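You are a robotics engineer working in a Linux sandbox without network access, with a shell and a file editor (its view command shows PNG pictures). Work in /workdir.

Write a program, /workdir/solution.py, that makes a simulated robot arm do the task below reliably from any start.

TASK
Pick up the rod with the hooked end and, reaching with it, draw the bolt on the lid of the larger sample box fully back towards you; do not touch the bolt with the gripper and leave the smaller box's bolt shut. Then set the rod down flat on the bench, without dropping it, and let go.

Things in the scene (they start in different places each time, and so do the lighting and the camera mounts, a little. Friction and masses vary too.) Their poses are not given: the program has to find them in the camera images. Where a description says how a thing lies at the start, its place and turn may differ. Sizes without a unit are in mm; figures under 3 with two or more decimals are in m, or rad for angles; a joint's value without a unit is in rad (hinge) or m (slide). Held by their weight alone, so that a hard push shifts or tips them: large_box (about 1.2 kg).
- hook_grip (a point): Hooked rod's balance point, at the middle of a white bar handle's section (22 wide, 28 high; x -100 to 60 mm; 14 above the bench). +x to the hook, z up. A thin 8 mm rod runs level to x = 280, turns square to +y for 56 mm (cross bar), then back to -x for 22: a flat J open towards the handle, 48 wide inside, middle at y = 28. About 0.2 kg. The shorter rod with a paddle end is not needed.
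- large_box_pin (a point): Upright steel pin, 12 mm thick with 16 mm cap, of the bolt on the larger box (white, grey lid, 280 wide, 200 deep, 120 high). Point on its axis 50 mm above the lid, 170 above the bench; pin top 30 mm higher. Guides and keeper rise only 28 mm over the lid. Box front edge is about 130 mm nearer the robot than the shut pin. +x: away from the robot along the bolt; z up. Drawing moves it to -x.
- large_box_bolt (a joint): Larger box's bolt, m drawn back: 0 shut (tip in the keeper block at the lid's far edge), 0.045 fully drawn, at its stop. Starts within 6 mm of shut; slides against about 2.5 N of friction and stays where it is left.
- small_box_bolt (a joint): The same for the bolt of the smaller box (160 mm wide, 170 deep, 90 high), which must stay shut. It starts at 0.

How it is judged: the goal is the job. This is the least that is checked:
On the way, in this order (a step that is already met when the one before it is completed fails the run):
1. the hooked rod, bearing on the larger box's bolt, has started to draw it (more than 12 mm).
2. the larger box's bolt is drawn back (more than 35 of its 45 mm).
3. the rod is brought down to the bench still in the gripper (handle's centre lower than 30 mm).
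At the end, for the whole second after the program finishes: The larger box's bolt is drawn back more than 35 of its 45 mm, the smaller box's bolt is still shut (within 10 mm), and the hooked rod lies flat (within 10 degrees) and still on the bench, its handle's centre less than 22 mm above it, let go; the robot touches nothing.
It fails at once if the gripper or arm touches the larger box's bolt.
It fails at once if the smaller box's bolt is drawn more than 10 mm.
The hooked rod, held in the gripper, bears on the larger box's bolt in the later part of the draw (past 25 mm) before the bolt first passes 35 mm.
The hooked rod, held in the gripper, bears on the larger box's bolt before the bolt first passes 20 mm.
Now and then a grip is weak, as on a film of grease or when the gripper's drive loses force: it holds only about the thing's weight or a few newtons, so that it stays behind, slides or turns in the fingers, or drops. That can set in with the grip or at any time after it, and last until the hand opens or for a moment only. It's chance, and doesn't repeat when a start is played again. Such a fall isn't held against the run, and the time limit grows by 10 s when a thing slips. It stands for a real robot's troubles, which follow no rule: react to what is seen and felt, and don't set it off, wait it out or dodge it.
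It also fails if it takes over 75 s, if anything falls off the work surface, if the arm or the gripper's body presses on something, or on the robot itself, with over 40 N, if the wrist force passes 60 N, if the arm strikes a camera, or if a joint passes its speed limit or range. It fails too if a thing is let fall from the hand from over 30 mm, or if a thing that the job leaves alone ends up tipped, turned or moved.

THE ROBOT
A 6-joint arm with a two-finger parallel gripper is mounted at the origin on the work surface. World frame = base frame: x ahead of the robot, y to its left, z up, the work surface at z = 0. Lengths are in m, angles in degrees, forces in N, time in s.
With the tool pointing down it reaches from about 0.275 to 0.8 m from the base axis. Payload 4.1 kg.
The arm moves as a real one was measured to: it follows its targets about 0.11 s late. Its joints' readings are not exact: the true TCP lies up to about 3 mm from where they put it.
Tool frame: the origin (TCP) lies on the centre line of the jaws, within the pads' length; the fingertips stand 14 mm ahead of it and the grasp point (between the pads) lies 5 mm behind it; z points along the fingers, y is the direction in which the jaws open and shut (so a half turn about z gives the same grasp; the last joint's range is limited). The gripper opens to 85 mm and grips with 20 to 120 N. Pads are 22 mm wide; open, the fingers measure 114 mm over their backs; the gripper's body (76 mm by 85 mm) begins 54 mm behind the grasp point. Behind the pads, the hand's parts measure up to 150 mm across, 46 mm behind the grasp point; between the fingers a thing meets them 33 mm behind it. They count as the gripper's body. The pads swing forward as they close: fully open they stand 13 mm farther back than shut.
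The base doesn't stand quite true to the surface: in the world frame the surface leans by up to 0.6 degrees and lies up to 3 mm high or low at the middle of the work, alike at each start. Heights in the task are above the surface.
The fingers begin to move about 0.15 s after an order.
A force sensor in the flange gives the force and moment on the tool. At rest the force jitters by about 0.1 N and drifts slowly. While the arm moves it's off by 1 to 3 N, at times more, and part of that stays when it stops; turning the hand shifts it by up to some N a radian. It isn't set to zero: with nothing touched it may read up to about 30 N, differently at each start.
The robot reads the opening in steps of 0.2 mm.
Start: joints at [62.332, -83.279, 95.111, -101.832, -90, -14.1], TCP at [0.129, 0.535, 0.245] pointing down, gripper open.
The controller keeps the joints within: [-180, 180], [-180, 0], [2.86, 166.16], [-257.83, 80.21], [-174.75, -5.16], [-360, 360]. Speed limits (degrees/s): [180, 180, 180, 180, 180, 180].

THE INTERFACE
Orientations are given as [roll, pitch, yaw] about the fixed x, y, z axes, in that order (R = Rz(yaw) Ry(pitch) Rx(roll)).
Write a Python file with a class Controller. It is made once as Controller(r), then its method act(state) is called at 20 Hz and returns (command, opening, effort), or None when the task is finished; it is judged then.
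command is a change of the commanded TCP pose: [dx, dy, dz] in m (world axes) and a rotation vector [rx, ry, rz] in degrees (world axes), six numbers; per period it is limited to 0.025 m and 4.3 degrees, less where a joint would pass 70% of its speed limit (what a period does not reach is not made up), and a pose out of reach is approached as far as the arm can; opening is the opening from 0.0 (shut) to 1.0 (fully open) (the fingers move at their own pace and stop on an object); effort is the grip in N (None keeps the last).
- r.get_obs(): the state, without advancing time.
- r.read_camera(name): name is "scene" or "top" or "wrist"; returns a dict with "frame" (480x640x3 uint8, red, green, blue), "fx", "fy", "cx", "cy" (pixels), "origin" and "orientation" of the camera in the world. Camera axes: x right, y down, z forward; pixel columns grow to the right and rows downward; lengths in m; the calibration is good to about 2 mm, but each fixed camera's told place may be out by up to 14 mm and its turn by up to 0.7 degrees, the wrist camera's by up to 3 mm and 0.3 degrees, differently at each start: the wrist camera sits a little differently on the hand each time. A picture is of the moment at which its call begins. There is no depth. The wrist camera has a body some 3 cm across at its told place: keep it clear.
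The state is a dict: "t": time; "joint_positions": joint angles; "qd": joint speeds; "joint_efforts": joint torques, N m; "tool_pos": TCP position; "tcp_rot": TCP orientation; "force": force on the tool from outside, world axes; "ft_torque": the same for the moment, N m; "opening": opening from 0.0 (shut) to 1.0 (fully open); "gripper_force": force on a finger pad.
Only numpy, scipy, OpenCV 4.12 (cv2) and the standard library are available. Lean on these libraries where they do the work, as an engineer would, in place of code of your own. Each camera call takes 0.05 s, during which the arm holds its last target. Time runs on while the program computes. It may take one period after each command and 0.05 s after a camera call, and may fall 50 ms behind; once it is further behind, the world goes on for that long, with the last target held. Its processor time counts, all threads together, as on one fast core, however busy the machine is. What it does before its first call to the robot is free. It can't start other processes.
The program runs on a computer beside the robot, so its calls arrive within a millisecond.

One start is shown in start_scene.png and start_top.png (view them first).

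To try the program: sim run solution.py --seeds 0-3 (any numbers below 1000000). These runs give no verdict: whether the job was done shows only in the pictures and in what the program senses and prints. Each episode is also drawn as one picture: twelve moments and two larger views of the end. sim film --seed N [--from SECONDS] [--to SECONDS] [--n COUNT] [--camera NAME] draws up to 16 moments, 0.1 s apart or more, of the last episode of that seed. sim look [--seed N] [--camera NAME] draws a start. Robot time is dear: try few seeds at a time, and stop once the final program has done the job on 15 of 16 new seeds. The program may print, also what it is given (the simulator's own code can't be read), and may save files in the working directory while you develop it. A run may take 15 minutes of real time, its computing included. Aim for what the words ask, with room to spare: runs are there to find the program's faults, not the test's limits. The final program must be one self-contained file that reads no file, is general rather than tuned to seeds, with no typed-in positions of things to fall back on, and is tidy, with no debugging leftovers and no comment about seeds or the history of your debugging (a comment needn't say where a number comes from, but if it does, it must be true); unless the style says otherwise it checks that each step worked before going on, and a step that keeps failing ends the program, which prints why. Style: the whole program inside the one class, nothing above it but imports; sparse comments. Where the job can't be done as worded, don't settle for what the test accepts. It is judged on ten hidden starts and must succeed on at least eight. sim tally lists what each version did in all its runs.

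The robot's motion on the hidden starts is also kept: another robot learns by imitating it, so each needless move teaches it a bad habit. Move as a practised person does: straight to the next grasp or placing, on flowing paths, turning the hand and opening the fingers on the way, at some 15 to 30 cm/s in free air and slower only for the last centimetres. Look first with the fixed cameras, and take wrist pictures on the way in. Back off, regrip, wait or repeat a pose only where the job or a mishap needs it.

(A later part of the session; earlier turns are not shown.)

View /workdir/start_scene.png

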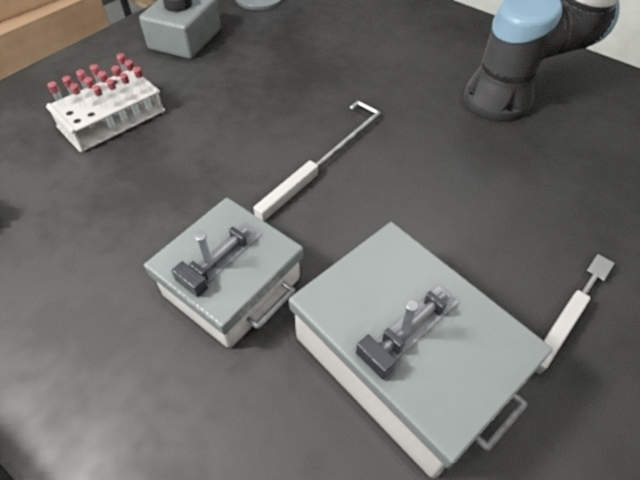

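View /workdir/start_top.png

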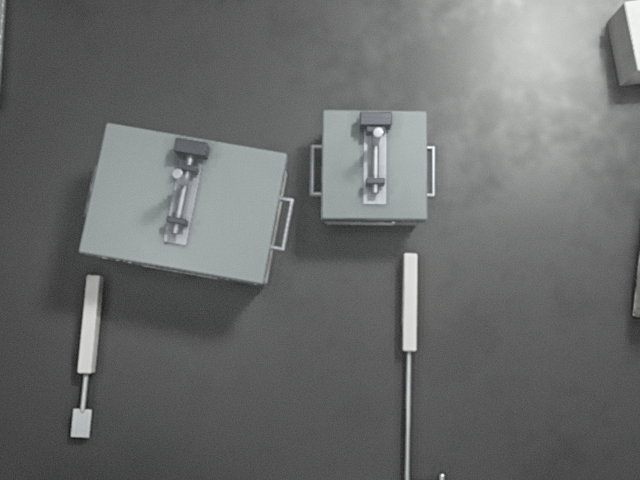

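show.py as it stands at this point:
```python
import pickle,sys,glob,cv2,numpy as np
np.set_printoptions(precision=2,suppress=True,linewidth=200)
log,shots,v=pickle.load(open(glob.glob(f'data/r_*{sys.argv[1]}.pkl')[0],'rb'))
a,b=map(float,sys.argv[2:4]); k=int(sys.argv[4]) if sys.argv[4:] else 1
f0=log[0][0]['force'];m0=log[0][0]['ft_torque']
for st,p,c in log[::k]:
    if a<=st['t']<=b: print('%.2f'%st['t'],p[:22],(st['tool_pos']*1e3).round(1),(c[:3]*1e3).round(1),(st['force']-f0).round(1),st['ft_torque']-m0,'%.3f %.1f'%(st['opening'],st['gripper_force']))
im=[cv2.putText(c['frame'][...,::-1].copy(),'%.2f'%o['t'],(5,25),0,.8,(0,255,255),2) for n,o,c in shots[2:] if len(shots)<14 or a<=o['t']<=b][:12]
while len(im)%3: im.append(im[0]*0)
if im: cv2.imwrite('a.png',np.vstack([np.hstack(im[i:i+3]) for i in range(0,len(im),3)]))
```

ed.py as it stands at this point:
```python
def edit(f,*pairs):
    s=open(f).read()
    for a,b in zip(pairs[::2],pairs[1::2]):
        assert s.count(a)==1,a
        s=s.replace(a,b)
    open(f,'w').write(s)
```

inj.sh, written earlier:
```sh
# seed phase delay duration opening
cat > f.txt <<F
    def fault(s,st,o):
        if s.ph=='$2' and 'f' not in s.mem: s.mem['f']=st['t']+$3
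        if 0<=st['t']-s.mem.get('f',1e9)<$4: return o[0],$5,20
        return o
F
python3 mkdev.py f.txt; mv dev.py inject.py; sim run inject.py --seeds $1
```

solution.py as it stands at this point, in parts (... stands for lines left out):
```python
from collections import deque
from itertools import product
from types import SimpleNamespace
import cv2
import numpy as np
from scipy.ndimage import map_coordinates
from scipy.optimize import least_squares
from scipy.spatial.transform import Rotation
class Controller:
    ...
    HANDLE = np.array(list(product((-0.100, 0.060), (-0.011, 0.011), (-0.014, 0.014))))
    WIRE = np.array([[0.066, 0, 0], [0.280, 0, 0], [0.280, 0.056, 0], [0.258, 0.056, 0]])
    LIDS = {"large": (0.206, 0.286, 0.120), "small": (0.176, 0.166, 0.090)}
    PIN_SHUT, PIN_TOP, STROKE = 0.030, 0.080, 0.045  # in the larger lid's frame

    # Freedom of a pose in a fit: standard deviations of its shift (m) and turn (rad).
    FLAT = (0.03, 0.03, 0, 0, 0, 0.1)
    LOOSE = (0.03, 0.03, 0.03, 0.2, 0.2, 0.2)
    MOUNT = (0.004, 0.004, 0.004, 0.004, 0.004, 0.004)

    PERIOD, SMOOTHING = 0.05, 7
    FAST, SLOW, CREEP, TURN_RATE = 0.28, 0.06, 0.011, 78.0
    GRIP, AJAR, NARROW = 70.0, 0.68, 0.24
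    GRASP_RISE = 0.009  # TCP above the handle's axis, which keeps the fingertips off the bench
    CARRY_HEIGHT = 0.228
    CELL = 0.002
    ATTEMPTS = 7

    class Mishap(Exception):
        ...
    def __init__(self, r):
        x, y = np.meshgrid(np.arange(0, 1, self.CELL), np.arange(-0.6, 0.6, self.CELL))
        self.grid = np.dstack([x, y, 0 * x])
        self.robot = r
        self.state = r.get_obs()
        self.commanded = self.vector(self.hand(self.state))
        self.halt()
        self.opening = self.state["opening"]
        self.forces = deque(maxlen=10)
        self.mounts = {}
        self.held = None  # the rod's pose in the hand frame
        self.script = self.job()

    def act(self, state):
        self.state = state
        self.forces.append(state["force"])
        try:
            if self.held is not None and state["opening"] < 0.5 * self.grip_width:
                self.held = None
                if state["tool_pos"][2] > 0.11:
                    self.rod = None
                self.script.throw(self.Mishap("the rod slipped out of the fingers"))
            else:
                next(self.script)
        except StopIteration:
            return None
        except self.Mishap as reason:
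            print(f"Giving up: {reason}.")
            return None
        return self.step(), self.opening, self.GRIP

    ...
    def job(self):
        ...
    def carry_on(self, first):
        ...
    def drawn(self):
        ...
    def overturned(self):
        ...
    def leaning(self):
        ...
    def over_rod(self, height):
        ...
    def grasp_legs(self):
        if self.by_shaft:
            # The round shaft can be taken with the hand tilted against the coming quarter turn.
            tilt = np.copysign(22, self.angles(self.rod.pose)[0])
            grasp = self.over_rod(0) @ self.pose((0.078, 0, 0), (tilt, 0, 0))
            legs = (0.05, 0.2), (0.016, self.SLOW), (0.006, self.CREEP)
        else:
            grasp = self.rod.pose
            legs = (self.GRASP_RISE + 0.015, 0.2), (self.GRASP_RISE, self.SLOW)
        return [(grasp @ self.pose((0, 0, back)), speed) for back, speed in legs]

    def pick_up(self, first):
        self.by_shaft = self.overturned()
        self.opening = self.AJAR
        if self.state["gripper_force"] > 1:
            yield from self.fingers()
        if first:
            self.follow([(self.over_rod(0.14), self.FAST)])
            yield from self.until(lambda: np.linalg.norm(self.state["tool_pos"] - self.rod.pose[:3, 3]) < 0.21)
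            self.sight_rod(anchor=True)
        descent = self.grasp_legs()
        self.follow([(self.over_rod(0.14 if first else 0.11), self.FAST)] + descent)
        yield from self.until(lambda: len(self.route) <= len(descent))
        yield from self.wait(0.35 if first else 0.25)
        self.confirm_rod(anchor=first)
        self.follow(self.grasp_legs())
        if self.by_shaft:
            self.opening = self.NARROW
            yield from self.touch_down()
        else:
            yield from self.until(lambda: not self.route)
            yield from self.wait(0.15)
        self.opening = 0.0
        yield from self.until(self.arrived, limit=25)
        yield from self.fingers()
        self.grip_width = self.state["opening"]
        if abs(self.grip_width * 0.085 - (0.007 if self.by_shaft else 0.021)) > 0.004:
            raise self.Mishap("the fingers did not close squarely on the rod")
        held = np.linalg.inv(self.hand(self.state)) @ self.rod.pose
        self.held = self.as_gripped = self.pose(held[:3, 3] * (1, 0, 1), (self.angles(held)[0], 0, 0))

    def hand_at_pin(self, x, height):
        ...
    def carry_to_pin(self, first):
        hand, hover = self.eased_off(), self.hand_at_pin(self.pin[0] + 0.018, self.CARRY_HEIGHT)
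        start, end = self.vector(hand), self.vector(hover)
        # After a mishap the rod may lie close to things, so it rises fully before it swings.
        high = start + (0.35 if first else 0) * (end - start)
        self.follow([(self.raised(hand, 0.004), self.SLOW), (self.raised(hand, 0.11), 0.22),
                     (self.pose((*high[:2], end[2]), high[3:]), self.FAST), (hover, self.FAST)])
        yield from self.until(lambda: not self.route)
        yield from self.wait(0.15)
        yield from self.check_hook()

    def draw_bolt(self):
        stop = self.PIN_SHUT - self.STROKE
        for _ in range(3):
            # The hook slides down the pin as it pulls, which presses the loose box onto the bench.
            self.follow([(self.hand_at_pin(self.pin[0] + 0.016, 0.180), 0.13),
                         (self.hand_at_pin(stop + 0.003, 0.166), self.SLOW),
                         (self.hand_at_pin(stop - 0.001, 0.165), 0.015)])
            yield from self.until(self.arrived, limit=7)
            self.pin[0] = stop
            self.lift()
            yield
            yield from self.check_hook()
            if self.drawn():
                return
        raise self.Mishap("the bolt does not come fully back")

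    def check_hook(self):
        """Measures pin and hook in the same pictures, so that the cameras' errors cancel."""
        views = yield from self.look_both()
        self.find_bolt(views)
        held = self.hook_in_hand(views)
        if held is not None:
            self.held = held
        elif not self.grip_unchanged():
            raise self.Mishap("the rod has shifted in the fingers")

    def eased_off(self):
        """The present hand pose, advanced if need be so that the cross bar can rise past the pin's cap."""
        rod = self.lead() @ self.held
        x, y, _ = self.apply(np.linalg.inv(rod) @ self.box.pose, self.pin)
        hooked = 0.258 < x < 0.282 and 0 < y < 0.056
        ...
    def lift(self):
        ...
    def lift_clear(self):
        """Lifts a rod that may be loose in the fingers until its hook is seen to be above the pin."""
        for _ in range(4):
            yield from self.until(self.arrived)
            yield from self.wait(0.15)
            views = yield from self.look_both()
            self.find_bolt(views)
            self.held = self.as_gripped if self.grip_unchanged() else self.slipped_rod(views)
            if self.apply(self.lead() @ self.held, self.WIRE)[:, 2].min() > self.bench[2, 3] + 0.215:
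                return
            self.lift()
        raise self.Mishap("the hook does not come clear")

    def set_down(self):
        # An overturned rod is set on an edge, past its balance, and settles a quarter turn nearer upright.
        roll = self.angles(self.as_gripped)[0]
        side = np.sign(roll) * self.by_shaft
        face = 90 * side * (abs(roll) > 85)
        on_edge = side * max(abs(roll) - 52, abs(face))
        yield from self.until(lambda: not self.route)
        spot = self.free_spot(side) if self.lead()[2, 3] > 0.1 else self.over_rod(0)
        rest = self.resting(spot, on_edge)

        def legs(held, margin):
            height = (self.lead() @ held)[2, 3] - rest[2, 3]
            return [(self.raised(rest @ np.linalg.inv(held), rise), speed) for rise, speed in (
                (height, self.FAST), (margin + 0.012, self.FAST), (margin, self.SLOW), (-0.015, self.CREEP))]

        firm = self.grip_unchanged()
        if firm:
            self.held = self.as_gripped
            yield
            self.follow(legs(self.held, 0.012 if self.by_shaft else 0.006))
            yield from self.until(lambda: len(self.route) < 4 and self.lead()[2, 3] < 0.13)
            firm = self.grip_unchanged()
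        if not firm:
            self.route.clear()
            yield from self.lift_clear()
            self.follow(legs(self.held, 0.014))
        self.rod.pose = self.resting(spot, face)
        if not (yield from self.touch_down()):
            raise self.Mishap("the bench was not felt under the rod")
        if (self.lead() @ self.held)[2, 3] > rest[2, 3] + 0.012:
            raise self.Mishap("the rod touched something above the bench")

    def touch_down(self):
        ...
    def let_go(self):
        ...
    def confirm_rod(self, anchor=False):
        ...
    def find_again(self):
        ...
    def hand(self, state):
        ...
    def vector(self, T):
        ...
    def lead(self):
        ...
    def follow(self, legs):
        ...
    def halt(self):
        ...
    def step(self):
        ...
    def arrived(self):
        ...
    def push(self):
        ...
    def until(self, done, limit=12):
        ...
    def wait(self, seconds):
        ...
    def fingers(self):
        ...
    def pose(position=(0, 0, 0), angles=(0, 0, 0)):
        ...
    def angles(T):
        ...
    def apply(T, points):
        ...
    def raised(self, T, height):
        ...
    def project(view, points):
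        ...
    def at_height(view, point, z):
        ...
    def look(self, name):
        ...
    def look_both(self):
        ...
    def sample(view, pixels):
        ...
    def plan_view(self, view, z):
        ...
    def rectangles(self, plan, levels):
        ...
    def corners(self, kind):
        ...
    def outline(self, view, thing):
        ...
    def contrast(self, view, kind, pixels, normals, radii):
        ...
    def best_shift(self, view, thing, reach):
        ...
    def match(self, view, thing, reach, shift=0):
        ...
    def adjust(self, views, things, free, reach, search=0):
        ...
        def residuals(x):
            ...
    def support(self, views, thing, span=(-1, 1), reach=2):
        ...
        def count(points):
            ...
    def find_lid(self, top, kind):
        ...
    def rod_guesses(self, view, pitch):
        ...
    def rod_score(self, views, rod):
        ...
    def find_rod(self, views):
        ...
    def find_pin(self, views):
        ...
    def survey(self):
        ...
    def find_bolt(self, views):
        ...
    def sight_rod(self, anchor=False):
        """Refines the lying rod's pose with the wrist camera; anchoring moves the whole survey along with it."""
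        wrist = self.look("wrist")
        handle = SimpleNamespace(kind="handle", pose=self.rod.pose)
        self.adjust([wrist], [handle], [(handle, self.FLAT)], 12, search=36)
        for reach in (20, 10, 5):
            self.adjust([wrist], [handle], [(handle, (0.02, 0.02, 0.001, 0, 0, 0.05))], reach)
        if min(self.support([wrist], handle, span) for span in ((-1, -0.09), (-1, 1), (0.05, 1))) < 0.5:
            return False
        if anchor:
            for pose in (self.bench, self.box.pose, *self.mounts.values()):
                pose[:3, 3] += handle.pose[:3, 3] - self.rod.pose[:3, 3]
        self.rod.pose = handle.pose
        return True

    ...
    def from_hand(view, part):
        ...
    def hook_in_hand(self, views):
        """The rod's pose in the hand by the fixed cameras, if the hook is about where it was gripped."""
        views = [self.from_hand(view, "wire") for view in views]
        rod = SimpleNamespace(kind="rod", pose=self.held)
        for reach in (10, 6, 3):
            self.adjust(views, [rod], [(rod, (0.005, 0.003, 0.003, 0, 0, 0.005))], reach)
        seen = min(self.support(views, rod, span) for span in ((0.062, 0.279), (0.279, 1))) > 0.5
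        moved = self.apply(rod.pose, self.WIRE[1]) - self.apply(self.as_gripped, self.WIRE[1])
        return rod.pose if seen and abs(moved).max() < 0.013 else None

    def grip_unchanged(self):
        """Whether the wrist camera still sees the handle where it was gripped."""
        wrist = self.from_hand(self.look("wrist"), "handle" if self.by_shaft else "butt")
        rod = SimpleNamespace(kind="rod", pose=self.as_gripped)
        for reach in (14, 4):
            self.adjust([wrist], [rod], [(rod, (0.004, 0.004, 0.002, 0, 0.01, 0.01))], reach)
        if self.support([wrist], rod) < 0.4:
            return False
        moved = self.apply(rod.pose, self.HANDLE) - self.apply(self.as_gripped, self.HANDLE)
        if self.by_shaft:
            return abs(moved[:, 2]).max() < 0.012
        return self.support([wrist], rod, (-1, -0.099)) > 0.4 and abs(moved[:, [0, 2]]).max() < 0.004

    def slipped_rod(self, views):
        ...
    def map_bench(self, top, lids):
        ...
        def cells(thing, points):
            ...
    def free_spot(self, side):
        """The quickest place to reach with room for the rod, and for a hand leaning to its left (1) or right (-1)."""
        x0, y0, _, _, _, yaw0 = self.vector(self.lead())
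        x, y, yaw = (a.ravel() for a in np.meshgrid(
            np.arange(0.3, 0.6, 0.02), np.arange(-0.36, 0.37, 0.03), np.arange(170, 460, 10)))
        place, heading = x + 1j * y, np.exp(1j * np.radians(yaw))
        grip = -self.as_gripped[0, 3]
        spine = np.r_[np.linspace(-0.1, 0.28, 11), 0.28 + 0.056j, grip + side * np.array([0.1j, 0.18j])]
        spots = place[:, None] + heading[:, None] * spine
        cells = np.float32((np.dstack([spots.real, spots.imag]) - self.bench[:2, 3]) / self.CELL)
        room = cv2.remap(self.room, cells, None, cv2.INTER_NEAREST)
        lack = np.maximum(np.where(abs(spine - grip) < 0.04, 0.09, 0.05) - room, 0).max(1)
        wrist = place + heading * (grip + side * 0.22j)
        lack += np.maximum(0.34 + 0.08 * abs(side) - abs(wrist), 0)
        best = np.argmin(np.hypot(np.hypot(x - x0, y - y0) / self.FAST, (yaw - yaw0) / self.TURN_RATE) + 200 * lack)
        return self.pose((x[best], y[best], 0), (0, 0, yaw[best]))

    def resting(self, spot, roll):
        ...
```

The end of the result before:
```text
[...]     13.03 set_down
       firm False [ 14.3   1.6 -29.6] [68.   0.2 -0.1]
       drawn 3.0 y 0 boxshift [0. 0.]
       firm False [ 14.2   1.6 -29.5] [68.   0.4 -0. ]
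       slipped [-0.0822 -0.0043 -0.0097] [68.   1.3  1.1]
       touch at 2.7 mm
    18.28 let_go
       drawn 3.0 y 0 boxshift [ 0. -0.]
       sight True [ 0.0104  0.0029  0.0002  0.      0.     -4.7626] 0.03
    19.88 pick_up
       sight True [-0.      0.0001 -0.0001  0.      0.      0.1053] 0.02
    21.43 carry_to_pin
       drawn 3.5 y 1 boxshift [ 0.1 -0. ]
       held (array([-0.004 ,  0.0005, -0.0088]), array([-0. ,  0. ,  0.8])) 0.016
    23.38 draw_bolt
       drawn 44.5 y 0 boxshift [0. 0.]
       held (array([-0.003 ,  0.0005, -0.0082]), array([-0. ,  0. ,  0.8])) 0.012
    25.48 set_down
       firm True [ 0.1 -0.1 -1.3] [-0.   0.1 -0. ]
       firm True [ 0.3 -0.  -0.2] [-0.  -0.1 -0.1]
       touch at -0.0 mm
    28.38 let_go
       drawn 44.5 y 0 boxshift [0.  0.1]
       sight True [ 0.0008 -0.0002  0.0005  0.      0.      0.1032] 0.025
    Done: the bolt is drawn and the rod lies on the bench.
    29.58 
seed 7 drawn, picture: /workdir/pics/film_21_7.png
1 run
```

```bash
cd /workdir; sed -i '/map_coordinates/d' solution.py; python3 show.py 79_6_325 11.6 19 3; f=$(sim film --seed 7 --from 11.5 --to 20 --n 12 | grep -o '/workdir.*png'); cp $f b.png
```

View /workdir/b.png

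View /workdir/a.png

```text
11.62 pick_up/touch_down/unt [ 414.3 -281.6   52.1] [ 418.2 -281.2   42.9] [-3.   0.1  1. ] [-0.48  0.55  0.01] 0.240 0.0
11.78 pick_up/touch_down/unt [ 417.9 -281.2   43.1] [ 420.8 -279.1   34.5] [-3.2  0.5  0. ] [-0.4   0.55  0.03] 0.240 0.0
11.93 pick_up/touch_down/unt [ 420.7 -279.2   34.9] [ 422.9 -277.4   27.9] [-2.3  0.5  0.6] [-0.4   0.55  0.03] 0.240 0.0
12.07 pick_up/touch_down/unt [ 422.8 -277.5   28.3] [ 424.1 -276.5   24.2] [-2.7  0.9  0.2] [-0.41  0.55  0.03] 0.240 0.0
12.22 pick_up/touch_down/unt [ 424.  -276.5   24.4] [ 424.6 -276.    22.6] [-2.5  0.7  0.5] [-0.4   0.55  0.05] 0.240 0.0
12.38 pick_up/touch_down/unt [ 424.6 -276.1   22.6] [ 425.1 -275.7   21. ] [-2.9  0.8  0.7] [-0.4   0.56  0.04] 0.240 0.0
12.53 pick_up/touch_down/unt [ 425.1 -275.7   21.1] [ 425.6 -275.3   19.5] [-2.9  0.5  0.6] [-0.39  0.55  0.04] 0.240 0.0
12.68 pick_up/until [ 425.6 -275.3   19.6] [ 425.6 -275.3   19.6] [-4.   0.6  2.9] [-0.44  0.79  0.07] 0.240 1.1
12.82 pick_up/fingers/wait [ 425.6 -275.4   19.5] [ 425.6 -275.3   19.6] [-5.3  1.2  4.1] [-0.14  0.99  0.19] 0.240 1.6
12.97 pick_up/fingers [ 425.6 -275.3   19.6] [ 425.6 -275.3   19.6] [-3.2  1.   2.5] [-0.22  0.55  0.13] 0.053 69.5
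13.12 set_down/until [ 425.6 -275.3   19.8] [ 425.6 -275.3   24.1] [-2.8  0.6  0. ] [-0.43  0.63  0.04] 0.053 69.3
13.28 set_down/until [ 425.4 -275.2   24.5] [ 425.6 -275.3   40. ] [-2.6  0.5 -2.7] [-0.65  0.65  0.05] 0.053 69.0
13.43 set_down/until [ 425.4 -275.2   40. ] [ 425.6 -275.3   65.6] [-3.1  0.5 -2.9] [-0.62  0.65  0.03] 0.053 69.0
13.57 set_down/until [ 425.5 -275.4   64.6] [ 425.6 -275.3   92.6] [-2.6  0.5 -2.2] [-0.59  0.63  0.04] 0.053 69.0
13.72 set_down/until [ 425.6 -275.4   91.5] [ 425.6 -275.3  119.6] [-3.2  0.2 -2.7] [-0.59  0.63  0.04] 0.053 69.0
13.88 set_down/until [ 425.6 -275.4  118.5] [ 425.6 -275.3  146.6] [-3.4  1.3 -2.6] [-0.59  0.63  0.03] 0.053 69.0
14.03 set_down/until [ 425.6 -275.4  145.5] [ 425.6 -275.3  173.6] [-3.4  0.7 -2.3] [-0.6   0.61  0.04] 0.053 69.0
14.18 set_down/until [ 425.6 -275.4  172.5] [ 425.6 -275.3  200.6] [-3.   0.8 -1.2] [-0.6   0.62  0.04] 0.053 69.0
14.38 set_down/lift_clear/un [ 425.7 -275.6  205.3] [ 425.6 -275.3  223. ] [-2.1  0.5 -1.6] [-0.6   0.59  0.03] 0.053 69.0
14.53 set_down/lift_clear/un [ 425.6 -275.4  221.8] [ 425.6 -275.3  233.8] [-3.   1.3 -2.1] [-0.57  0.6   0.04] 0.053 69.0
14.68 set_down/lift_clear/wa [ 425.6 -275.4  232.7] [ 425.6 -275.3  234.9] [-3.1  0.8 -1.1] [-0.57  0.59  0.04] 0.053 69.0
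14.88 set_down/touch_down/un [ 425.5 -275.3  234.7] [ 425.7 -275.2  234.8] [-2.7  0.5 -1.7] [-0.6   0.62  0.04] 0.053 69.0
15.43 set_down/touch_down/un [ 425.6 -275.3  234.5] [ 426.7 -274.6  234.1] [-3.3  0.7 -1.9] [-0.63  0.65  0.04] 0.053 69.0
15.58 set_down/touch_down/un [ 426.4 -274.7  233.6] [ 428.8 -273.3  232.8] [-3.8  0.  -2.4] [-0.51  0.55  0.06] 0.053 69.0
15.73 set_down/touch_down/un [ 428.2 -273.3  231.9] [ 431.2 -271.9  231.3] [-1.9  0.1 -2.5] [-0.21  0.24  0.08] 0.053 69.0
15.88 set_down/touch_down/un [ 430.5 -271.7  230.4] [ 433.7 -270.4  229.7] [-2.2  1.8 -1.5] [ 0.13 -0.09  0.11] 0.053 69.0
16.03 set_down/touch_down/un [ 432.9 -270.2  228.9] [ 436.1 -268.9  228.2] [-2.7  2.  -1.1] [ 0.43 -0.41  0.13] 0.053 69.0
16.18 set_down/touch_down/un [ 435.2 -268.8  227.4] [ 438.5 -267.4  226.7] [-1.3  1.7 -2.5] [ 0.72 -0.73  0.17] 0.053 69.0
16.33 set_down/touch_down/un [ 437.6 -267.3  225.3] [ 440.3 -266.4  213.7] [-1.6  1.5 -3.5] [ 0.96 -1.01  0.19] 0.053 69.1
16.48 set_down/touch_down/un [ 440.  -266.3  212.5] [ 441.  -266.   183.4] [-0.2  1.5 -1.9] [ 1.11 -1.19  0.21] 0.053 69.2
16.63 set_down/touch_down/un [ 441.3 -266.   182.9] [ 441.  -266.   141.5] [-0.   2.7 -3. ] [ 1.17 -1.27  0.21] 0.053 69.2
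16.78 set_down/touch_down/un [ 441.3 -266.   142.5] [ 441.  -266.    99.5] [-0.8  1.6 -4.5] [ 1.2  -1.3   0.21] 0.053 69.2
16.93 set_down/touch_down/un [ 441.2 -266.   100.7] [ 441.  -266.    62.6] [-1.4  2.1 -4.2] [ 1.23 -1.34  0.21] 0.053 69.2
17.08 set_down/touch_down/un [ 441.  -265.9   64.4] [ 441.  -266.    40.3] [-0.7  2.3 -5.2] [ 1.29 -1.38  0.2 ] 0.053 69.2
17.23 set_down/touch_down/un [ 440.8 -265.8   41.9] [ 441.  -266.    33.2] [-1.   1.4 -4.5] [ 1.29 -1.41  0.2 ] 0.053 69.2
17.38 set_down/touch_down/un [ 440.8 -265.9   33.5] [ 441.  -266.    30.5] [-1.4  1.6 -4.2] [ 1.23 -1.34  0.21] 0.053 69.2
17.53 set_down/touch_down/un [ 440.9 -265.9   30.5] [ 441.  -266.    28.9] [-1.3  1.9 -4.2] [ 1.22 -1.31  0.21] 0.053 69.2
17.68 set_down/touch_down/un [ 440.9 -265.9   28.8] [ 441.  -266.    27.2] [-1.   1.6 -4. ] [ 1.2  -1.3   0.21] 0.053 69.2
17.83 set_down/touch_down/un [ 440.9 -265.9   27.1] [ 441.  -266.    25.6] [-1.1  1.7 -4.4] [ 1.21 -1.31  0.21] 0.053 69.2
17.98 set_down/touch_down/un [ 440.9 -265.9   25.5] [ 441.  -266.    23.9] [-1.3  1.6 -3.7] [ 1.21 -1.3   0.2 ] 0.053 69.2
18.13 set_down/touch_down/un [ 440.9 -265.9   23.8] [ 441.  -266.    22.3] [-1.6  1.6 -4. ] [ 1.21 -1.25  0.22] 0.053 69.2
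18.28 let_go/wait [ 440.9 -265.9   22.3] [ 440.9 -265.9   22.3] [-1.   2.1 -0.3] [ 0.88 -0.7   0.16] 0.053 69.4
18.43 let_go/wait [ 441.  -266.    22.2] [ 440.9 -265.9   22.3] [-1.4  2.1 -0.7] [ 0.93 -0.78  0.15] 0.053 69.4
18.58 let_go/wait [ 440.9 -265.9   22.2] [ 441.6 -265.4   22.9] [-1.5  2.  -2.1] [ 1.07 -0.95  0.18] 0.150 0.0
18.73 let_go/wait [ 441.8 -265.1   23.2] [ 447.3 -260.3   28.9] [-1.7  1.4 -2.4] [ 1.02 -0.94  0.21] 0.150 0.0
18.88 let_go/wait [ 446.8 -260.2   28.9] [ 449.8 -251.    41. ] [-0.8  1.9 -2.4] [ 1.06 -1.04  0.25] 0.150 0.0
```

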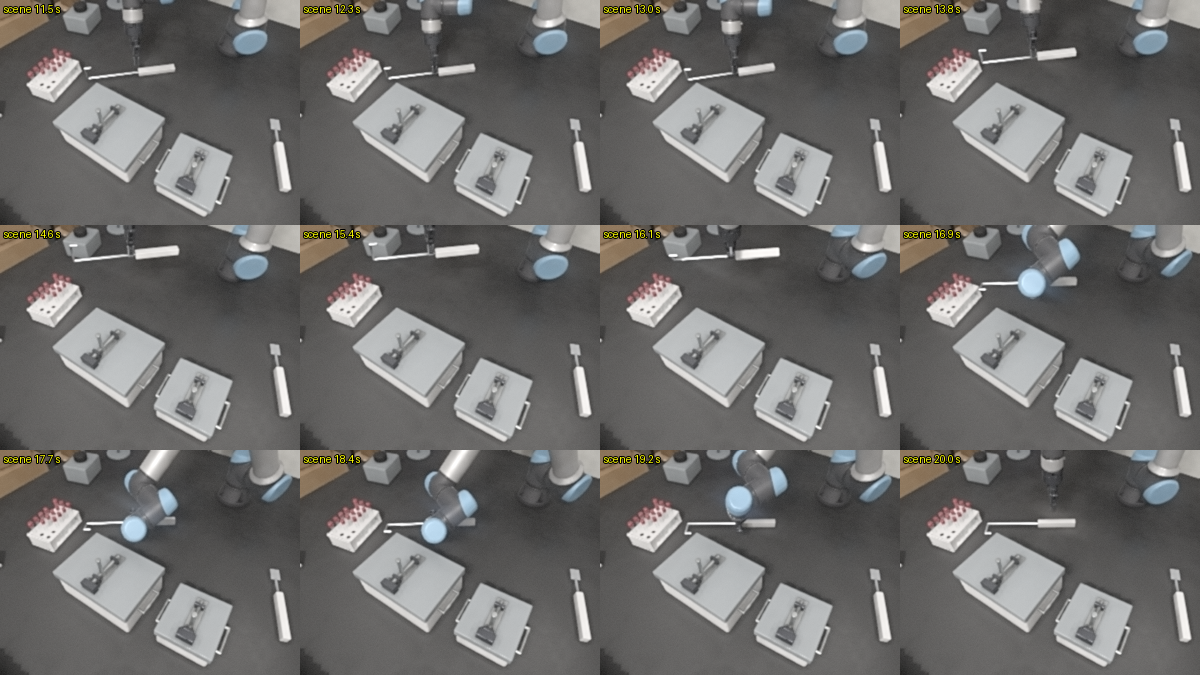

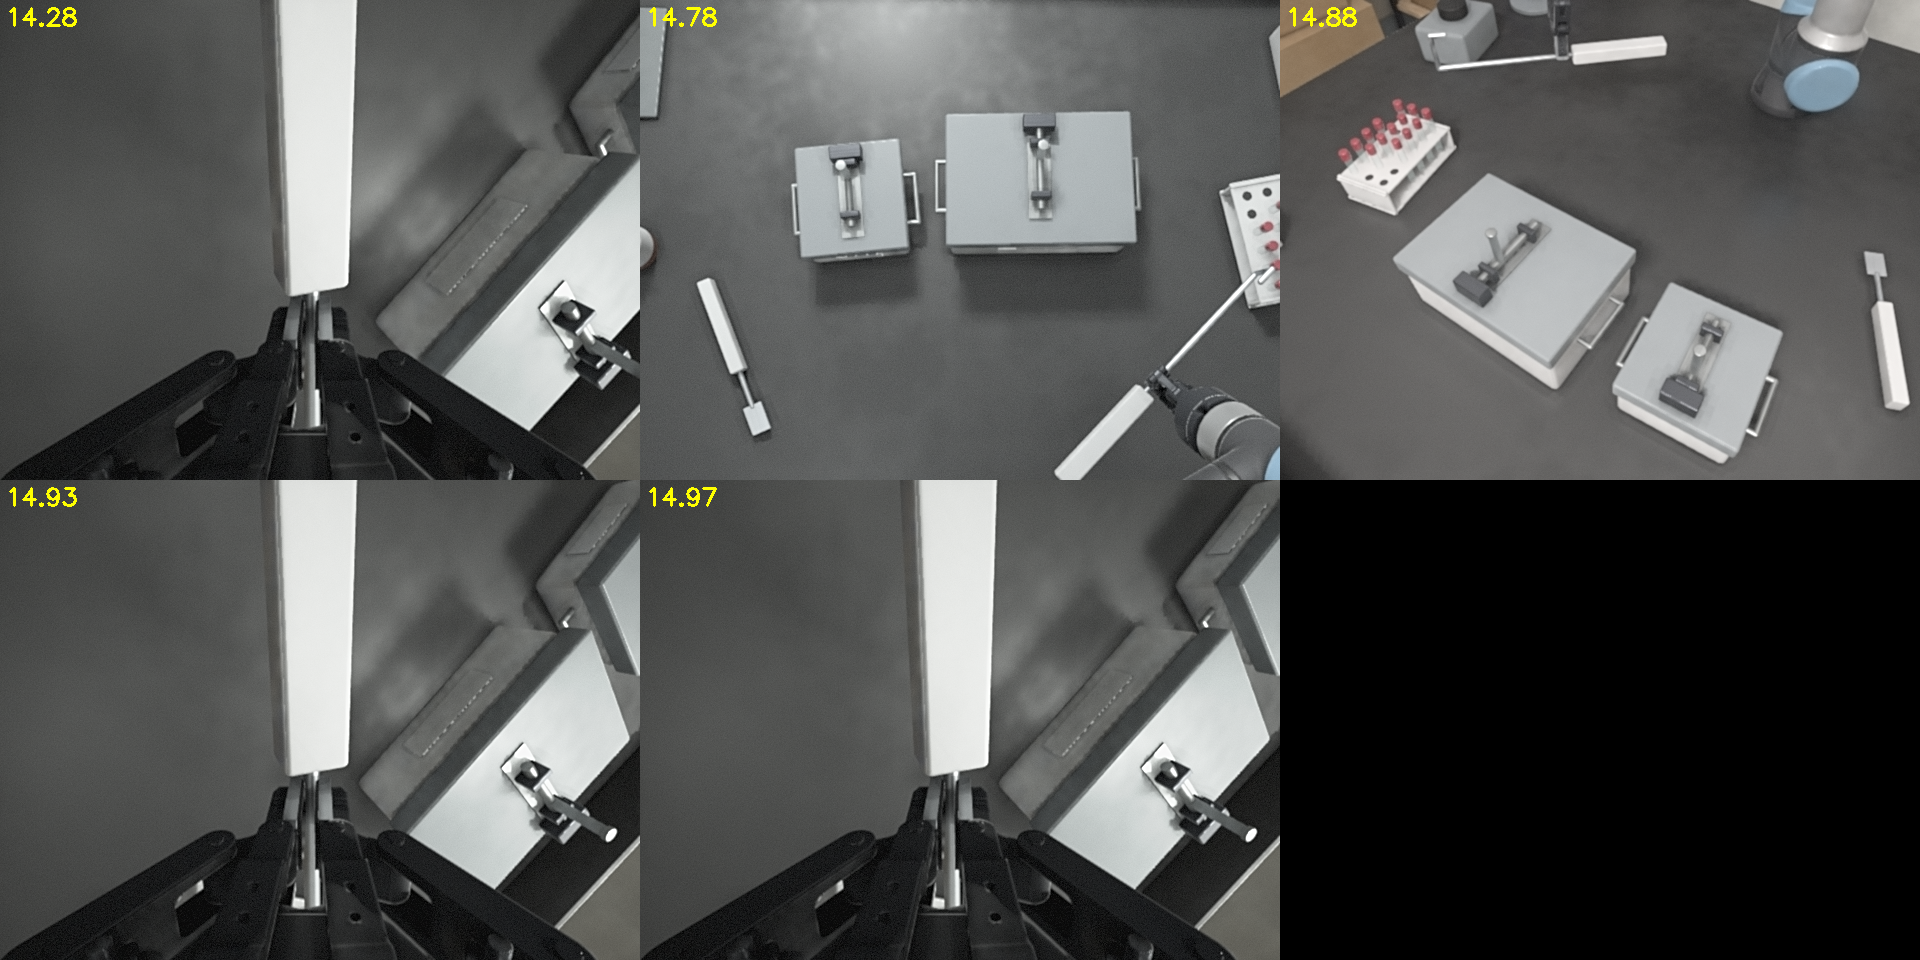

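```bash
cd /workdir; python3 - <<'E'
from ed import edit
edit('solution.py','''        firm = self.grip_unchanged()
        if firm:''','''        firm = self.by_shaft or self.grip_unchanged()
        if firm:''','''            firm = self.grip_unchanged()
''','''            firm = self.by_shaft or self.grip_unchanged()
''','''            self.held = self.as_gripped if self.grip_unchanged() else self.slipped_rod(views)
''','''            firm = not self.by_shaft and self.grip_unchanged()
            self.held = self.as_gripped if firm else self.slipped_rod(views)
''','"handle" if self.by_shaft else "butt"','"butt"',
'''        if self.support([wrist], rod) < 0.4:
            return False
''','''        seen = min(self.support([wrist], rod, span) for span in ((-1, -0.099), (-1, 1))) > 0.4
''','''        if self.by_shaft:
            return abs(moved[:, 2]).max() < 0.012
        return self.support([wrist], rod, (-1, -0.099)) > 0.4 and''','''        return seen and''',
'still sees the handle where',"still sees the handle's butt where",
'(0.006, self.CREEP)','(0.008, self.CREEP)','(0.007 if','(0.006 if','[0.1j, 0.18j]','[0.08j, 0.16j, 0.23j]',
'''        self.adjust([wrist], [handle], [(handle, self.FLAT)], 12, search=36)
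        for reach in (20, 10, 5):
            self.adjust([wrist], [handle], [(handle, (0.02, 0.02, 0.001, 0, 0, 0.05))], reach)
''','''        upright = np.arange(3) == abs(handle.pose[2, :3]).argmax()
        freedom = np.r_[np.where(upright, 0.001, 0.02), 0.05 * upright]
        self.adjust([wrist], [handle], [(handle, np.r_[0.02 * ~upright, 0.05 * upright])], 12, search=36)
        for reach in (20, 10, 5):
            self.adjust([wrist], [handle], [(handle, freedom)], reach)
''')
E
bash inj.sh 6 draw_bolt 0.95 0.4 0.33; bash inj.sh 9 draw_bolt 1.2 0.3 0.4; bash inj.sh 10 set_down 1.0 0.3 0.3
```

```text
seed 6: ran (32.67 s, 1.07 s of it while the program computed)
  peaks (forces smoothed over 0.04 s; joint_speed as a share of its limit): {'wrist_N': 19.86, 'joint_speed': 0.42}
  printed:
    tag 13034_212_609
       rod (array([  0.426,  -0.116,   0.021,  -0.653,   0.421, 211.91 ]), 1.0)
       drawn -0.5 y -2 boxshift [0. 0.]
    0.00 pick_up
       sight True [-0.0018 -0.0026 -0.0029  0.      0.     -0.6092] 0.025
       sight True [ 0.0012  0.002   0.0021  0.      0.     -0.2591] 0.018
    4.61 carry_to_pin
       drawn -1.5 y -1 boxshift [ 0.  -0.1]
       held (array([-0.0035, -0.0025, -0.0003]), array([-0. ,  0. ,  1.4])) 0.016
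    7.36 draw_bolt
    At 9.0 s: the rod slipped out of the fingers.
    9.01 find_again
       drawn 7.5 y -1 boxshift [0.2 0.1]
       rod (array([  0.478,   0.208,   0.065, -57.492, -26.503, 356.304]), 0.7)
    10.86 pick_up
       sight True [ 0.0034  0.0029 -0.0079  0.349   0.4535 -0.7883] 0.026
    15.32 set_down
       touch at -1.7 mm
    19.82 let_go
       drawn 6.5 y -1 boxshift [-0.1 -0.1]
       sight True [-0.0007 -0.0006 -0.0003  0.      0.     -0.6027] 0.018
    21.27 pick_up
       sight True [-0.0001  0.     -0.0002  0.      0.     -0.0513] 0.021
    22.82 carry_to_pin
       drawn 6.0 y -1 boxshift [ 0.  -0.1]
       held (array([-0.0025, -0.0019, -0.003 ]), array([-0. ,  0. ,  1.3])) 0.012
    25.02 draw_bolt
       drawn 44.5 y 0 boxshift [-0.9 -0. ]
       held (array([-0.003 , -0.0006, -0.0045]), array([-0. ,  0. ,  0.8])) 0.012
    27.12 set_down
       firm True [ 0.6  1.6 -1.1] [-0.  -0.1 -0. ]
       firm True [ 0.6  1.6 -0.9] [-0.   0.  -0.1]
       touch at 0.3 mm
    30.07 let_go
       drawn 44.5 y -1 boxshift [-1.  0.]
       sight True [ 0.0017  0.0007  0.0002  0.      0.     -0.0345] 0.021
    Done: the bolt is drawn and the rod lies on the bench.
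    31.27 
seed 6 drawn, picture: /workdir/pics/film_22_6.png
1 run
seed 9: ran (33.27 s, 0.72 s of it while the program computed)
  peaks (forces smoothed over 0.04 s; joint_speed as a share of its limit): {'wrist_N': 28.49, 'joint_speed': 0.47}
  printed:
    tag 13065_743_606
       rod (array([  0.492,  -0.223,   0.013,   0.607,  -0.073, 190.74 ]), 0.94)
       drawn 2.0 y -1 boxshift [0. 0.]
    0.00 pick_up
       sight True [-0.0066 -0.0076 -0.0062  0.      0.     -0.7037] 0.023
       sight True [0.0009 0.0037 0.0026 0.     0.     0.2044] 0.023
    4.97 carry_to_pin
       drawn 2.0 y -1 boxshift [-0.   0.2]
       held (array([-0.0016, -0.0005, -0.0075]), array([-0. ,  0. ,  0.1])) 0.012
    8.07 draw_bolt
    At 9.9 s: the rod slipped out of the fingers.
    9.93 find_again
       drawn 26.0 y -1 boxshift [-0.  0.]
       rod (array([  0.463,  -0.169,   0.053, -52.724, -25.581, 361.593]), 0.86)
    11.97 pick_up
       sight True [ 0.0034  0.0037 -0.002   0.387   0.6285 -0.9067] 0.026
    16.32 set_down
       touch at 1.1 mm
    20.57 let_go
       drawn 26.0 y -1 boxshift [0.1 0.1]
       sight True [ 0.0004  0.0005  0.0012  0.      0.     -0.5626] 0.019
    22.02 pick_up
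       sight True [-0.0001  0.0003 -0.0007  0.      0.      0.0512] 0.019
    23.57 carry_to_pin
       drawn 11.0 y -2 boxshift [0.1 0. ]
       held (array([-0.0021,  0.0005, -0.0064]), array([ 0.6, -0. ,  0.8])) 0.016
    25.73 draw_bolt
       drawn 44.5 y -1 boxshift [ 0.1 -0. ]
       held (array([-0.0025, -0.0004, -0.0072]), array([ 0.6, -0. ,  0.5])) 0.016
    27.77 set_down
       firm True [0.  2.3 0.3] [ 0.6 -0.1  0. ]
       firm True [ 0.1  2.  -0.4] [ 0.6  0.2 -0.1]
       touch at 0.2 mm
    30.68 let_go
       drawn 44.0 y -1 boxshift [0.  0.1]
       sight True [-0.0015  0.0015  0.0003  0.      0.     -0.764 ] 0.021
    Done: the bolt is drawn and the rod lies on the bench.
    31.88 
seed 9 drawn, picture: /workdir/pics/film_23_9.png
1 run
seed 10: ran (21.13 s, 0.88 s of it while the program computed)
  peaks (forces smoothed over 0.04 s; joint_speed as a share of its limit): {'wrist_N': 22.27, 'joint_speed': 0.41}
  printed:
    tag 13101_400_389
       rod (array([  0.527,  -0.169,   0.008,   0.479,  -0.02 , 195.821]), 0.89)
       drawn 5.0 y -1 boxshift [0. 0.]
    0.00 pick_up
       sight True [-0.0045 -0.0066 -0.0088  0.      0.     -0.2921] 0.021
       sight True [ 0.0019  0.0033  0.004   0.      0.     -0.0744] 0.019
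    4.86 carry_to_pin
       drawn 4.0 y -1 boxshift [ 0.2 -0.1]
       held (array([-0.0041,  0.0004, -0.008 ]), array([-0. ,  0. ,  0.2])) 0.012
    7.71 draw_bolt
       drawn 44.0 y -1 boxshift [-0.5 -0.1]
       held (array([-0.0054,  0.0018, -0.0069]), array([-0. ,  0. ,  0.2])) 0.008
    9.81 set_down
       firm True [-0.4 -1.1 -1.4] [-0.  -0.2  0.1]
       firm False [ 1.8 -4.1  0.4] [-0.   0.   0.1]
    At 11.5 s: the rod slipped out of the fingers.
    11.46 find_again
       drawn 44.0 y 0 boxshift [-0.6 -0.1]
       rod (array([  0.397,   0.094,   0.011,  -0.037,  -0.365, 331.197]), 0.82)
    13.51 pick_up
       sight True [ 0.0024 -0.0046  0.      0.      0.     -0.1743] 0.022
    16.98 set_down
       firm True [ 0.7 -1.1 -0.3] [-0.   0.1  0. ]
       firm True [ 0.7 -1.1 -0.3] [-0.   0.1  0. ]
       touch at -0.1 mm
    18.53 let_go
       drawn 43.5 y -1 boxshift [-0.6 -0.2]
       sight True [ 0.0001 -0.0012  0.0005  0.      0.     -0.0308] 0.023
    Done: the bolt is drawn and the rod lies on the bench.
    19.73 
seed 10 drawn, picture: /workdir/pics/film_24_10.png
1 run
```

```bash
cd /workdir; python3 - <<'E'
from ed import edit
edit('solution.py','''        yield from self.wait(0.15)
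        yield from self.check_hook()
''','''        yield from self.wait(0.15)
        self.check_hook((yield from self.look_both()))
''','''            yield from self.check_hook()
''','''            views = yield from self.look_both()
            self.find_bolt(views)
            self.check_hook(views)
''','''    def check_hook(self):
        """Measures pin and hook in the same pictures, so that the cameras' errors cancel."""
        views = yield from self.look_both()
        self.find_bolt(views)
        held = self.hook_in_hand(views)
        if held is not None:
            self.held = held
        elif not self.grip_unchanged():
            raise self.Mishap("the rod has shifted in the fingers")
''','''    def check_hook(self, views):
        """Measures the hook with the cameras that measured the pin, so that their errors cancel."""
        held = self.hook_in_hand(views)
        in_place = held is not None and abs(self.apply(held - self.as_gripped, self.WIRE[1])).max() < 0.012
        if not in_place and not self.grip_unchanged():
            raise self.Mishap("the rod has shifted in the fingers")
        if held is not None:
            self.held = held
''','''        moved = self.apply(rod.pose, self.WIRE[1]) - self.apply(self.as_gripped, self.WIRE[1])
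        return rod.pose if seen and abs(moved).max() < 0.013 else None''','''        return rod.pose if seen else None''',
"if the hook is about where it was gripped","or None if the hook is not near its last place")
E
cat > peaks.py <<'E'
import pickle,sys,glob,numpy as np
for f in sys.argv[1:]:
    log,_,_=pickle.load(open(f,'rb')); F=np.array([l[0]['force'] for l in log]); d={}
    for i in range(1,len(F)):
        p=np.linalg.norm(F[i]-np.median(F[max(0,i-20):i],0))
        if p>7: k=(round(log[i][0]['t']),log[i][1][:14]); d[k]=max(d.get(k,0),round(float(p)))
    print(f[7:],d)
E
python3 peaks.py data/r_13*; bash inj.sh 11 draw_bolt 0.8 1.0 0.257;  bash inj.sh 12 carry_to_pin 1.0 1.5 0.259
```

```text
13034_212_609.pkl {(20, 'let_go/wait'): 7, (30, 'let_go/wait'): 26}
13065_743_606.pkl {(16, 'pick_up/finger'): 12, (21, 'let_go/wait'): 33, (24, 'pick_up/finger'): 10, (24, 'carry_to_pin/u'): 11, (31, 'let_go/wait'): 27}
13101_400_389.pkl {(19, 'let_go/wait'): 28}
seed 11: ran (15.55 s, 0.25 s of it while the program computed)
  peaks (forces smoothed over 0.04 s; joint_speed as a share of its limit): {'wrist_N': 6.82, 'joint_speed': 0.37}
  printed:
    tag 13137_901_909
       rod (array([  0.449,  -0.236,   0.02 ,   5.237,  -1.496, 166.018]), 0.93)
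       drawn 1.5 y -2 boxshift [0. 0.]
    0.00 pick_up
       sight True [ 0.0028 -0.006  -0.0037  0.      0.     -1.1419] 0.018
       sight True [ 0.0022  0.0046 -0.0018  0.      0.      0.1524] 0.019
    5.00 carry_to_pin
       held (array([-0.0049, -0.0025, -0.0073]), array([-0. ,  0. ,  0.1])) 0.016
    8.30 draw_bolt
       drawn 43.5 y -2 boxshift [-3.6  0.3]
       held (array([-0.0112, -0.0015,  0.0015]), array([-0. ,  0. ,  0.5])) 0.016
    10.45 set_down
       firm True [-0.1  1.5 -2.8] [-0.  -0.5 -0.2]
       firm True [-0.2  1.5 -2.5] [-0.  -0.5 -0.2]
       touch at 5.4 mm
    12.95 let_go
       drawn 43.5 y -3 boxshift [-3.8  0.3]
       sight True [ 0.0017  0.0009  0.002   0.      0.     -0.4575] 0.019
    Done: the bolt is drawn and the rod lies on the bench.
    14.15 
seed 11 drawn, picture: /workdir/pics/film_25_11.png
1 run
seed 12: ran (23.52 s, 0.92 s of it while the program computed)
  peaks (forces smoothed over 0.04 s; joint_speed as a share of its limit): {'wrist_N': 9.98, 'joint_speed': 0.41}
  printed:
    tag 13156_702_473
       rod (array([  0.495,  -0.227,   0.016,   8.999,  -1.043, 178.557]), 0.81)
       drawn 4.5 y 0 boxshift [0. 0.]
    0.00 pick_up
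       sight True [-0.0048 -0.0054 -0.0058  0.      0.     -0.4151] 0.021
       sight True [ 0.0023  0.0028  0.0039  0.      0.     -0.0963] 0.02
    5.52 carry_to_pin
    At 8.3 s: the rod slipped out of the fingers.
    8.27 find_again
       drawn 5.0 y 0 boxshift [0. 0.]
       rod (array([  0.545,  -0.231,   0.014,   2.74 ,   0.146, 250.441]), 0.96)
    10.17 pick_up
       sight True [-0.0008 -0.0001  0.0005  0.      0.     -0.3302] 0.017
    13.47 carry_to_pin
       held (array([-0.0024, -0.0005, -0.0089]), array([-0. ,  0. ,  0.1])) 0.016
    16.02 draw_bolt
       drawn 43.0 y 0 boxshift [ 0.1 -0. ]
       held (array([-0.002 , -0.0004, -0.0099]), array([-0. ,  0. ,  0.3])) 0.012
    18.12 set_down
       firm True [ 0.2  0.5 -0.9] [-0.   0.1 -0. ]
       firm True [ 0.   0.9 -1.9] [-0.  -0.2  0.3]
       touch at 0.7 mm
    20.92 let_go
       drawn 43.0 y 0 boxshift [-0.  0.]
       sight True [ 0.      0.0004  0.0007  0.      0.     -0.0228] 0.024
    Done: the bolt is drawn and the rod lies on the bench.
    22.12 
seed 12 drawn, picture: /workdir/pics/film_26_12.png
1 run
```

```bash
cd /workdir; python3 show.py 901_909 9.0 10.6 2; python3 - <<'E'
from ed import edit
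edit('solution.py','''        yield from self.wait(0.15)
        self.check_hook((yield from self.look_both()))
''','''        yield
        self.check_hook((yield from self.look_both()))
        yield from self.wait(0.1)
''','''(stop + 0.003, 0.166), self.SLOW),
                         (self.hand_at_pin(stop - 0.001, 0.165), 0.015)])
            yield from self.until(self.arrived, limit=7)
''','''(stop + 0.005, 0.167), self.SLOW),
                         (self.hand_at_pin(stop - 0.004, 0.165), 0.012)])
            long_pull = self.pin[0] > stop + 0.012  # in a short one, meeting the pin would pass for the stop
            yield from self.until(lambda: self.arrived() or (long_pull and self.stop_felt()), limit=7)
            self.halt()
''','''    def check_hook(self''','''    def stop_felt(self):
        """The box slides at little over the bolt's friction, so the stop is only a small step in the moment."""
        along, across = self.box.pose[:3, :2].T
        left = (self.state["tool_pos"] - self.hand_at_pin(self.PIN_SHUT - self.STROKE, 0.165)[:3, 3]) @ along
        pull = -np.array(self.moments) @ across
        return left < 0.006 and pull[-1] - pull.min() > 0.09

    def check_hook(self''','''self.forces = deque(maxlen=10)''','''self.forces, self.moments = deque(maxlen=10), deque(maxlen=4)''',
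'''        self.forces.append(state["force"])
''','''        self.forces.append(state["force"])
        self.moments.append(state["ft_torque"])
''','0.06, 0.011, 78','0.06, 0.008, 78','else 0.006))','else 0.007))')
E
bash inj.sh 13 draw_bolt 0.8 3.0 0.2582;  bash inj.sh 14 draw_bolt 0.8 0.7 0.2586
```

```text
9.05 draw_bolt/until [443.2 226.  183.4] [436.  226.6 178.7] [ 2.2  1.7 -1.8] [ 0.08 -0.05 -0.18] 0.242 70.3
9.15 draw_bolt/until [438.7 226.4 179.7] [430.2 226.9 177.2] [ 2.8  1.2 -1.9] [ 0.08 -0.02 -0.19] 0.242 70.3
9.25 draw_bolt/until [433.2 226.7 177.9] [424.4 227.2 175.8] [ 5.5  1.4 -1.7] [ 0.11 -0.84 -0.19] 0.242 70.3
9.35 draw_bolt/until [427.7 227.  176.6] [418.5 227.6 174.3] [ 5.5  2.2 -1.8] [ 0.11 -0.85 -0.21] 0.256 4.0
9.45 draw_bolt/until [421.9 227.3 175.2] [412.7 227.9 172.9] [ 5.6  2.1 -1.3] [ 0.08 -0.85 -0.22] 0.256 2.6
9.55 draw_bolt/until [416.1 227.7 173.7] [406.9 228.2 171.5] [ 5.5  1.8 -1.8] [ 0.08 -0.84 -0.23] 0.256 2.6
9.65 draw_bolt/until [410.3 228.  172.3] [401.1 228.5 170. ] [ 6.   2.  -1.5] [ 0.08 -0.83 -0.23] 0.256 2.6
9.75 draw_bolt/until [404.5 228.3 170.8] [396.1 228.8 168.8] [ 4.9  2.5 -1.5] [ 0.08 -0.84 -0.24] 0.256 2.7
9.85 draw_bolt/until [399.1 228.6 169.5] [392.4 229.  167.9] [ 4.9  1.5 -0.9] [ 0.07 -0.79 -0.23] 0.256 2.7
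9.95 draw_bolt/until [394.7 228.8 168.4] [390.  229.1 167.3] [ 4.4  1.6 -1. ] [ 0.08 -0.78 -0.24] 0.256 2.7
10.05 draw_bolt/until [391.7 229.  167.7] [388.9 229.2 167. ] [ 5.   1.7 -1.4] [ 0.08 -0.73 -0.23] 0.256 2.7
10.15 draw_bolt/until [389.8 229.1 167.2] [388.3 229.2 166.8] [ 5.3  2.  -1.2] [ 0.07 -0.76 -0.23] 0.256 2.8
10.25 draw_bolt/until [388.9 229.2 167. ] [388.1 229.2 166.8] [ 5.3  1.6 -1.1] [ 0.06 -0.78 -0.24] 0.256 2.8
10.35 draw_bolt/look_both [388.4 229.2 166.8] [389.3 229.2 167.2] [ 5.4  1.9 -1.4] [ 0.07 -0.72 -0.23] 0.242 70.8
10.55 set_down/until [389.  229.1 167. ] [392.  229.  168.3] [ 2.5  2.1 -1.9] [ 0.09  0.03 -0.19] 0.242 70.9
seed 13: ran (32.94 s, 4.54 s of it while the program computed)
  peaks (forces smoothed over 0.04 s; joint_speed as a share of its limit): {'wrist_N': 6.6, 'joint_speed': 0.43}
  printed:
    tag 13220_104_290
       rod (array([  0.467,  -0.196,   0.016,   1.823,  -0.395, 183.186]), 0.95)
       drawn 5.5 y 0 boxshift [0. 0.]
    0.00 pick_up
       sight True [-0.0072 -0.0113 -0.0057  0.      0.     -0.5215] 0.022
       sight True [0.0014 0.0034 0.0035 0.     0.     0.0314] 0.021
    4.86 carry_to_pin
       held (array([-0.0027, -0.0016, -0.0077]), array([-0.,  0.,  0.])) 0.012
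    7.91 draw_bolt
       drawn 11.5 y -1 boxshift [-0.7  0. ]
       held None 0.019
       firm False [1.4 3.9 0.3] [-0.   0.  -0.1]
    At 10.4 s: the rod has shifted in the fingers.
    10.41 lift_clear
       drawn 11.5 y -1 boxshift [-0.6  0. ]
       firm False [ 1.5 -0.4  0.2] [-0.   0.  -0.1]
    At 11.1 s: the rod is not to be seen in the hand.
       drawn 11.5 y -1 boxshift [-0.7  0. ]
       firm False [ 1.5 -0.4  0.2] [-0.   0.  -0.1]
       slipped [ 0.0625  0.0057 -0.0305] [0.1 2.1 2.9]
    At 12.4 s: the rod slipped out of the fingers.
    12.39 find_again
       drawn 11.5 y -1 boxshift [-0.7  0.1]
       rod None
       drawn 11.5 y -1 boxshift [-0.7  0.1]
       rod None
    At 16.1 s: the hooked rod is not to be seen.
       drawn 11.5 y -1 boxshift [-0.7  0.1]
       rod None
       drawn 11.5 y -1 boxshift [-0.6  0. ]
       rod None
    At 18.4 s: the hooked rod is not to be seen.
       drawn 11.5 y -1 boxshift [-0.7  0. ]
       rod (array([  0.463,  -0.148,   0.057, -48.355, -26.879, 346.621]), 0.89)
    19.27 pick_up
       sight True [ 0.0038  0.0042 -0.0023  0.2994  0.5341 -0.6683] 0.023
    24.65 set_down
    At 27.4 s: the rod touched something above the bench.
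    27.45 lift_clear
       drawn 11.0 y 0 boxshift [-0.7  0.1]
       slipped [-0.0804  0.0023 -0.0117] [-26.   -4.3  -0.8]
       drawn 11.0 y 0 boxshift [-0.6  0.1]
       slipped [-0.0807  0.0006 -0.0115] [-25.9  -5.3  -0.7]
    29.90 set_down
    At 31.6 s: the rod touched something above the bench.
    Giving up: the rod touched something above the bench.
    31.64 
seed 13 drawn, picture: /workdir/pics/film_27_13.png
1 run
seed 14: ran (1.4 s)
  peaks (forces smoothed over 0.04 s; joint_speed as a share of its limit): {'wrist_N': 0.02, 'joint_speed': 0.0}
  printed:
    tag 13262_330_751
    Giving up: the large box is not to be seen.
1 run
```

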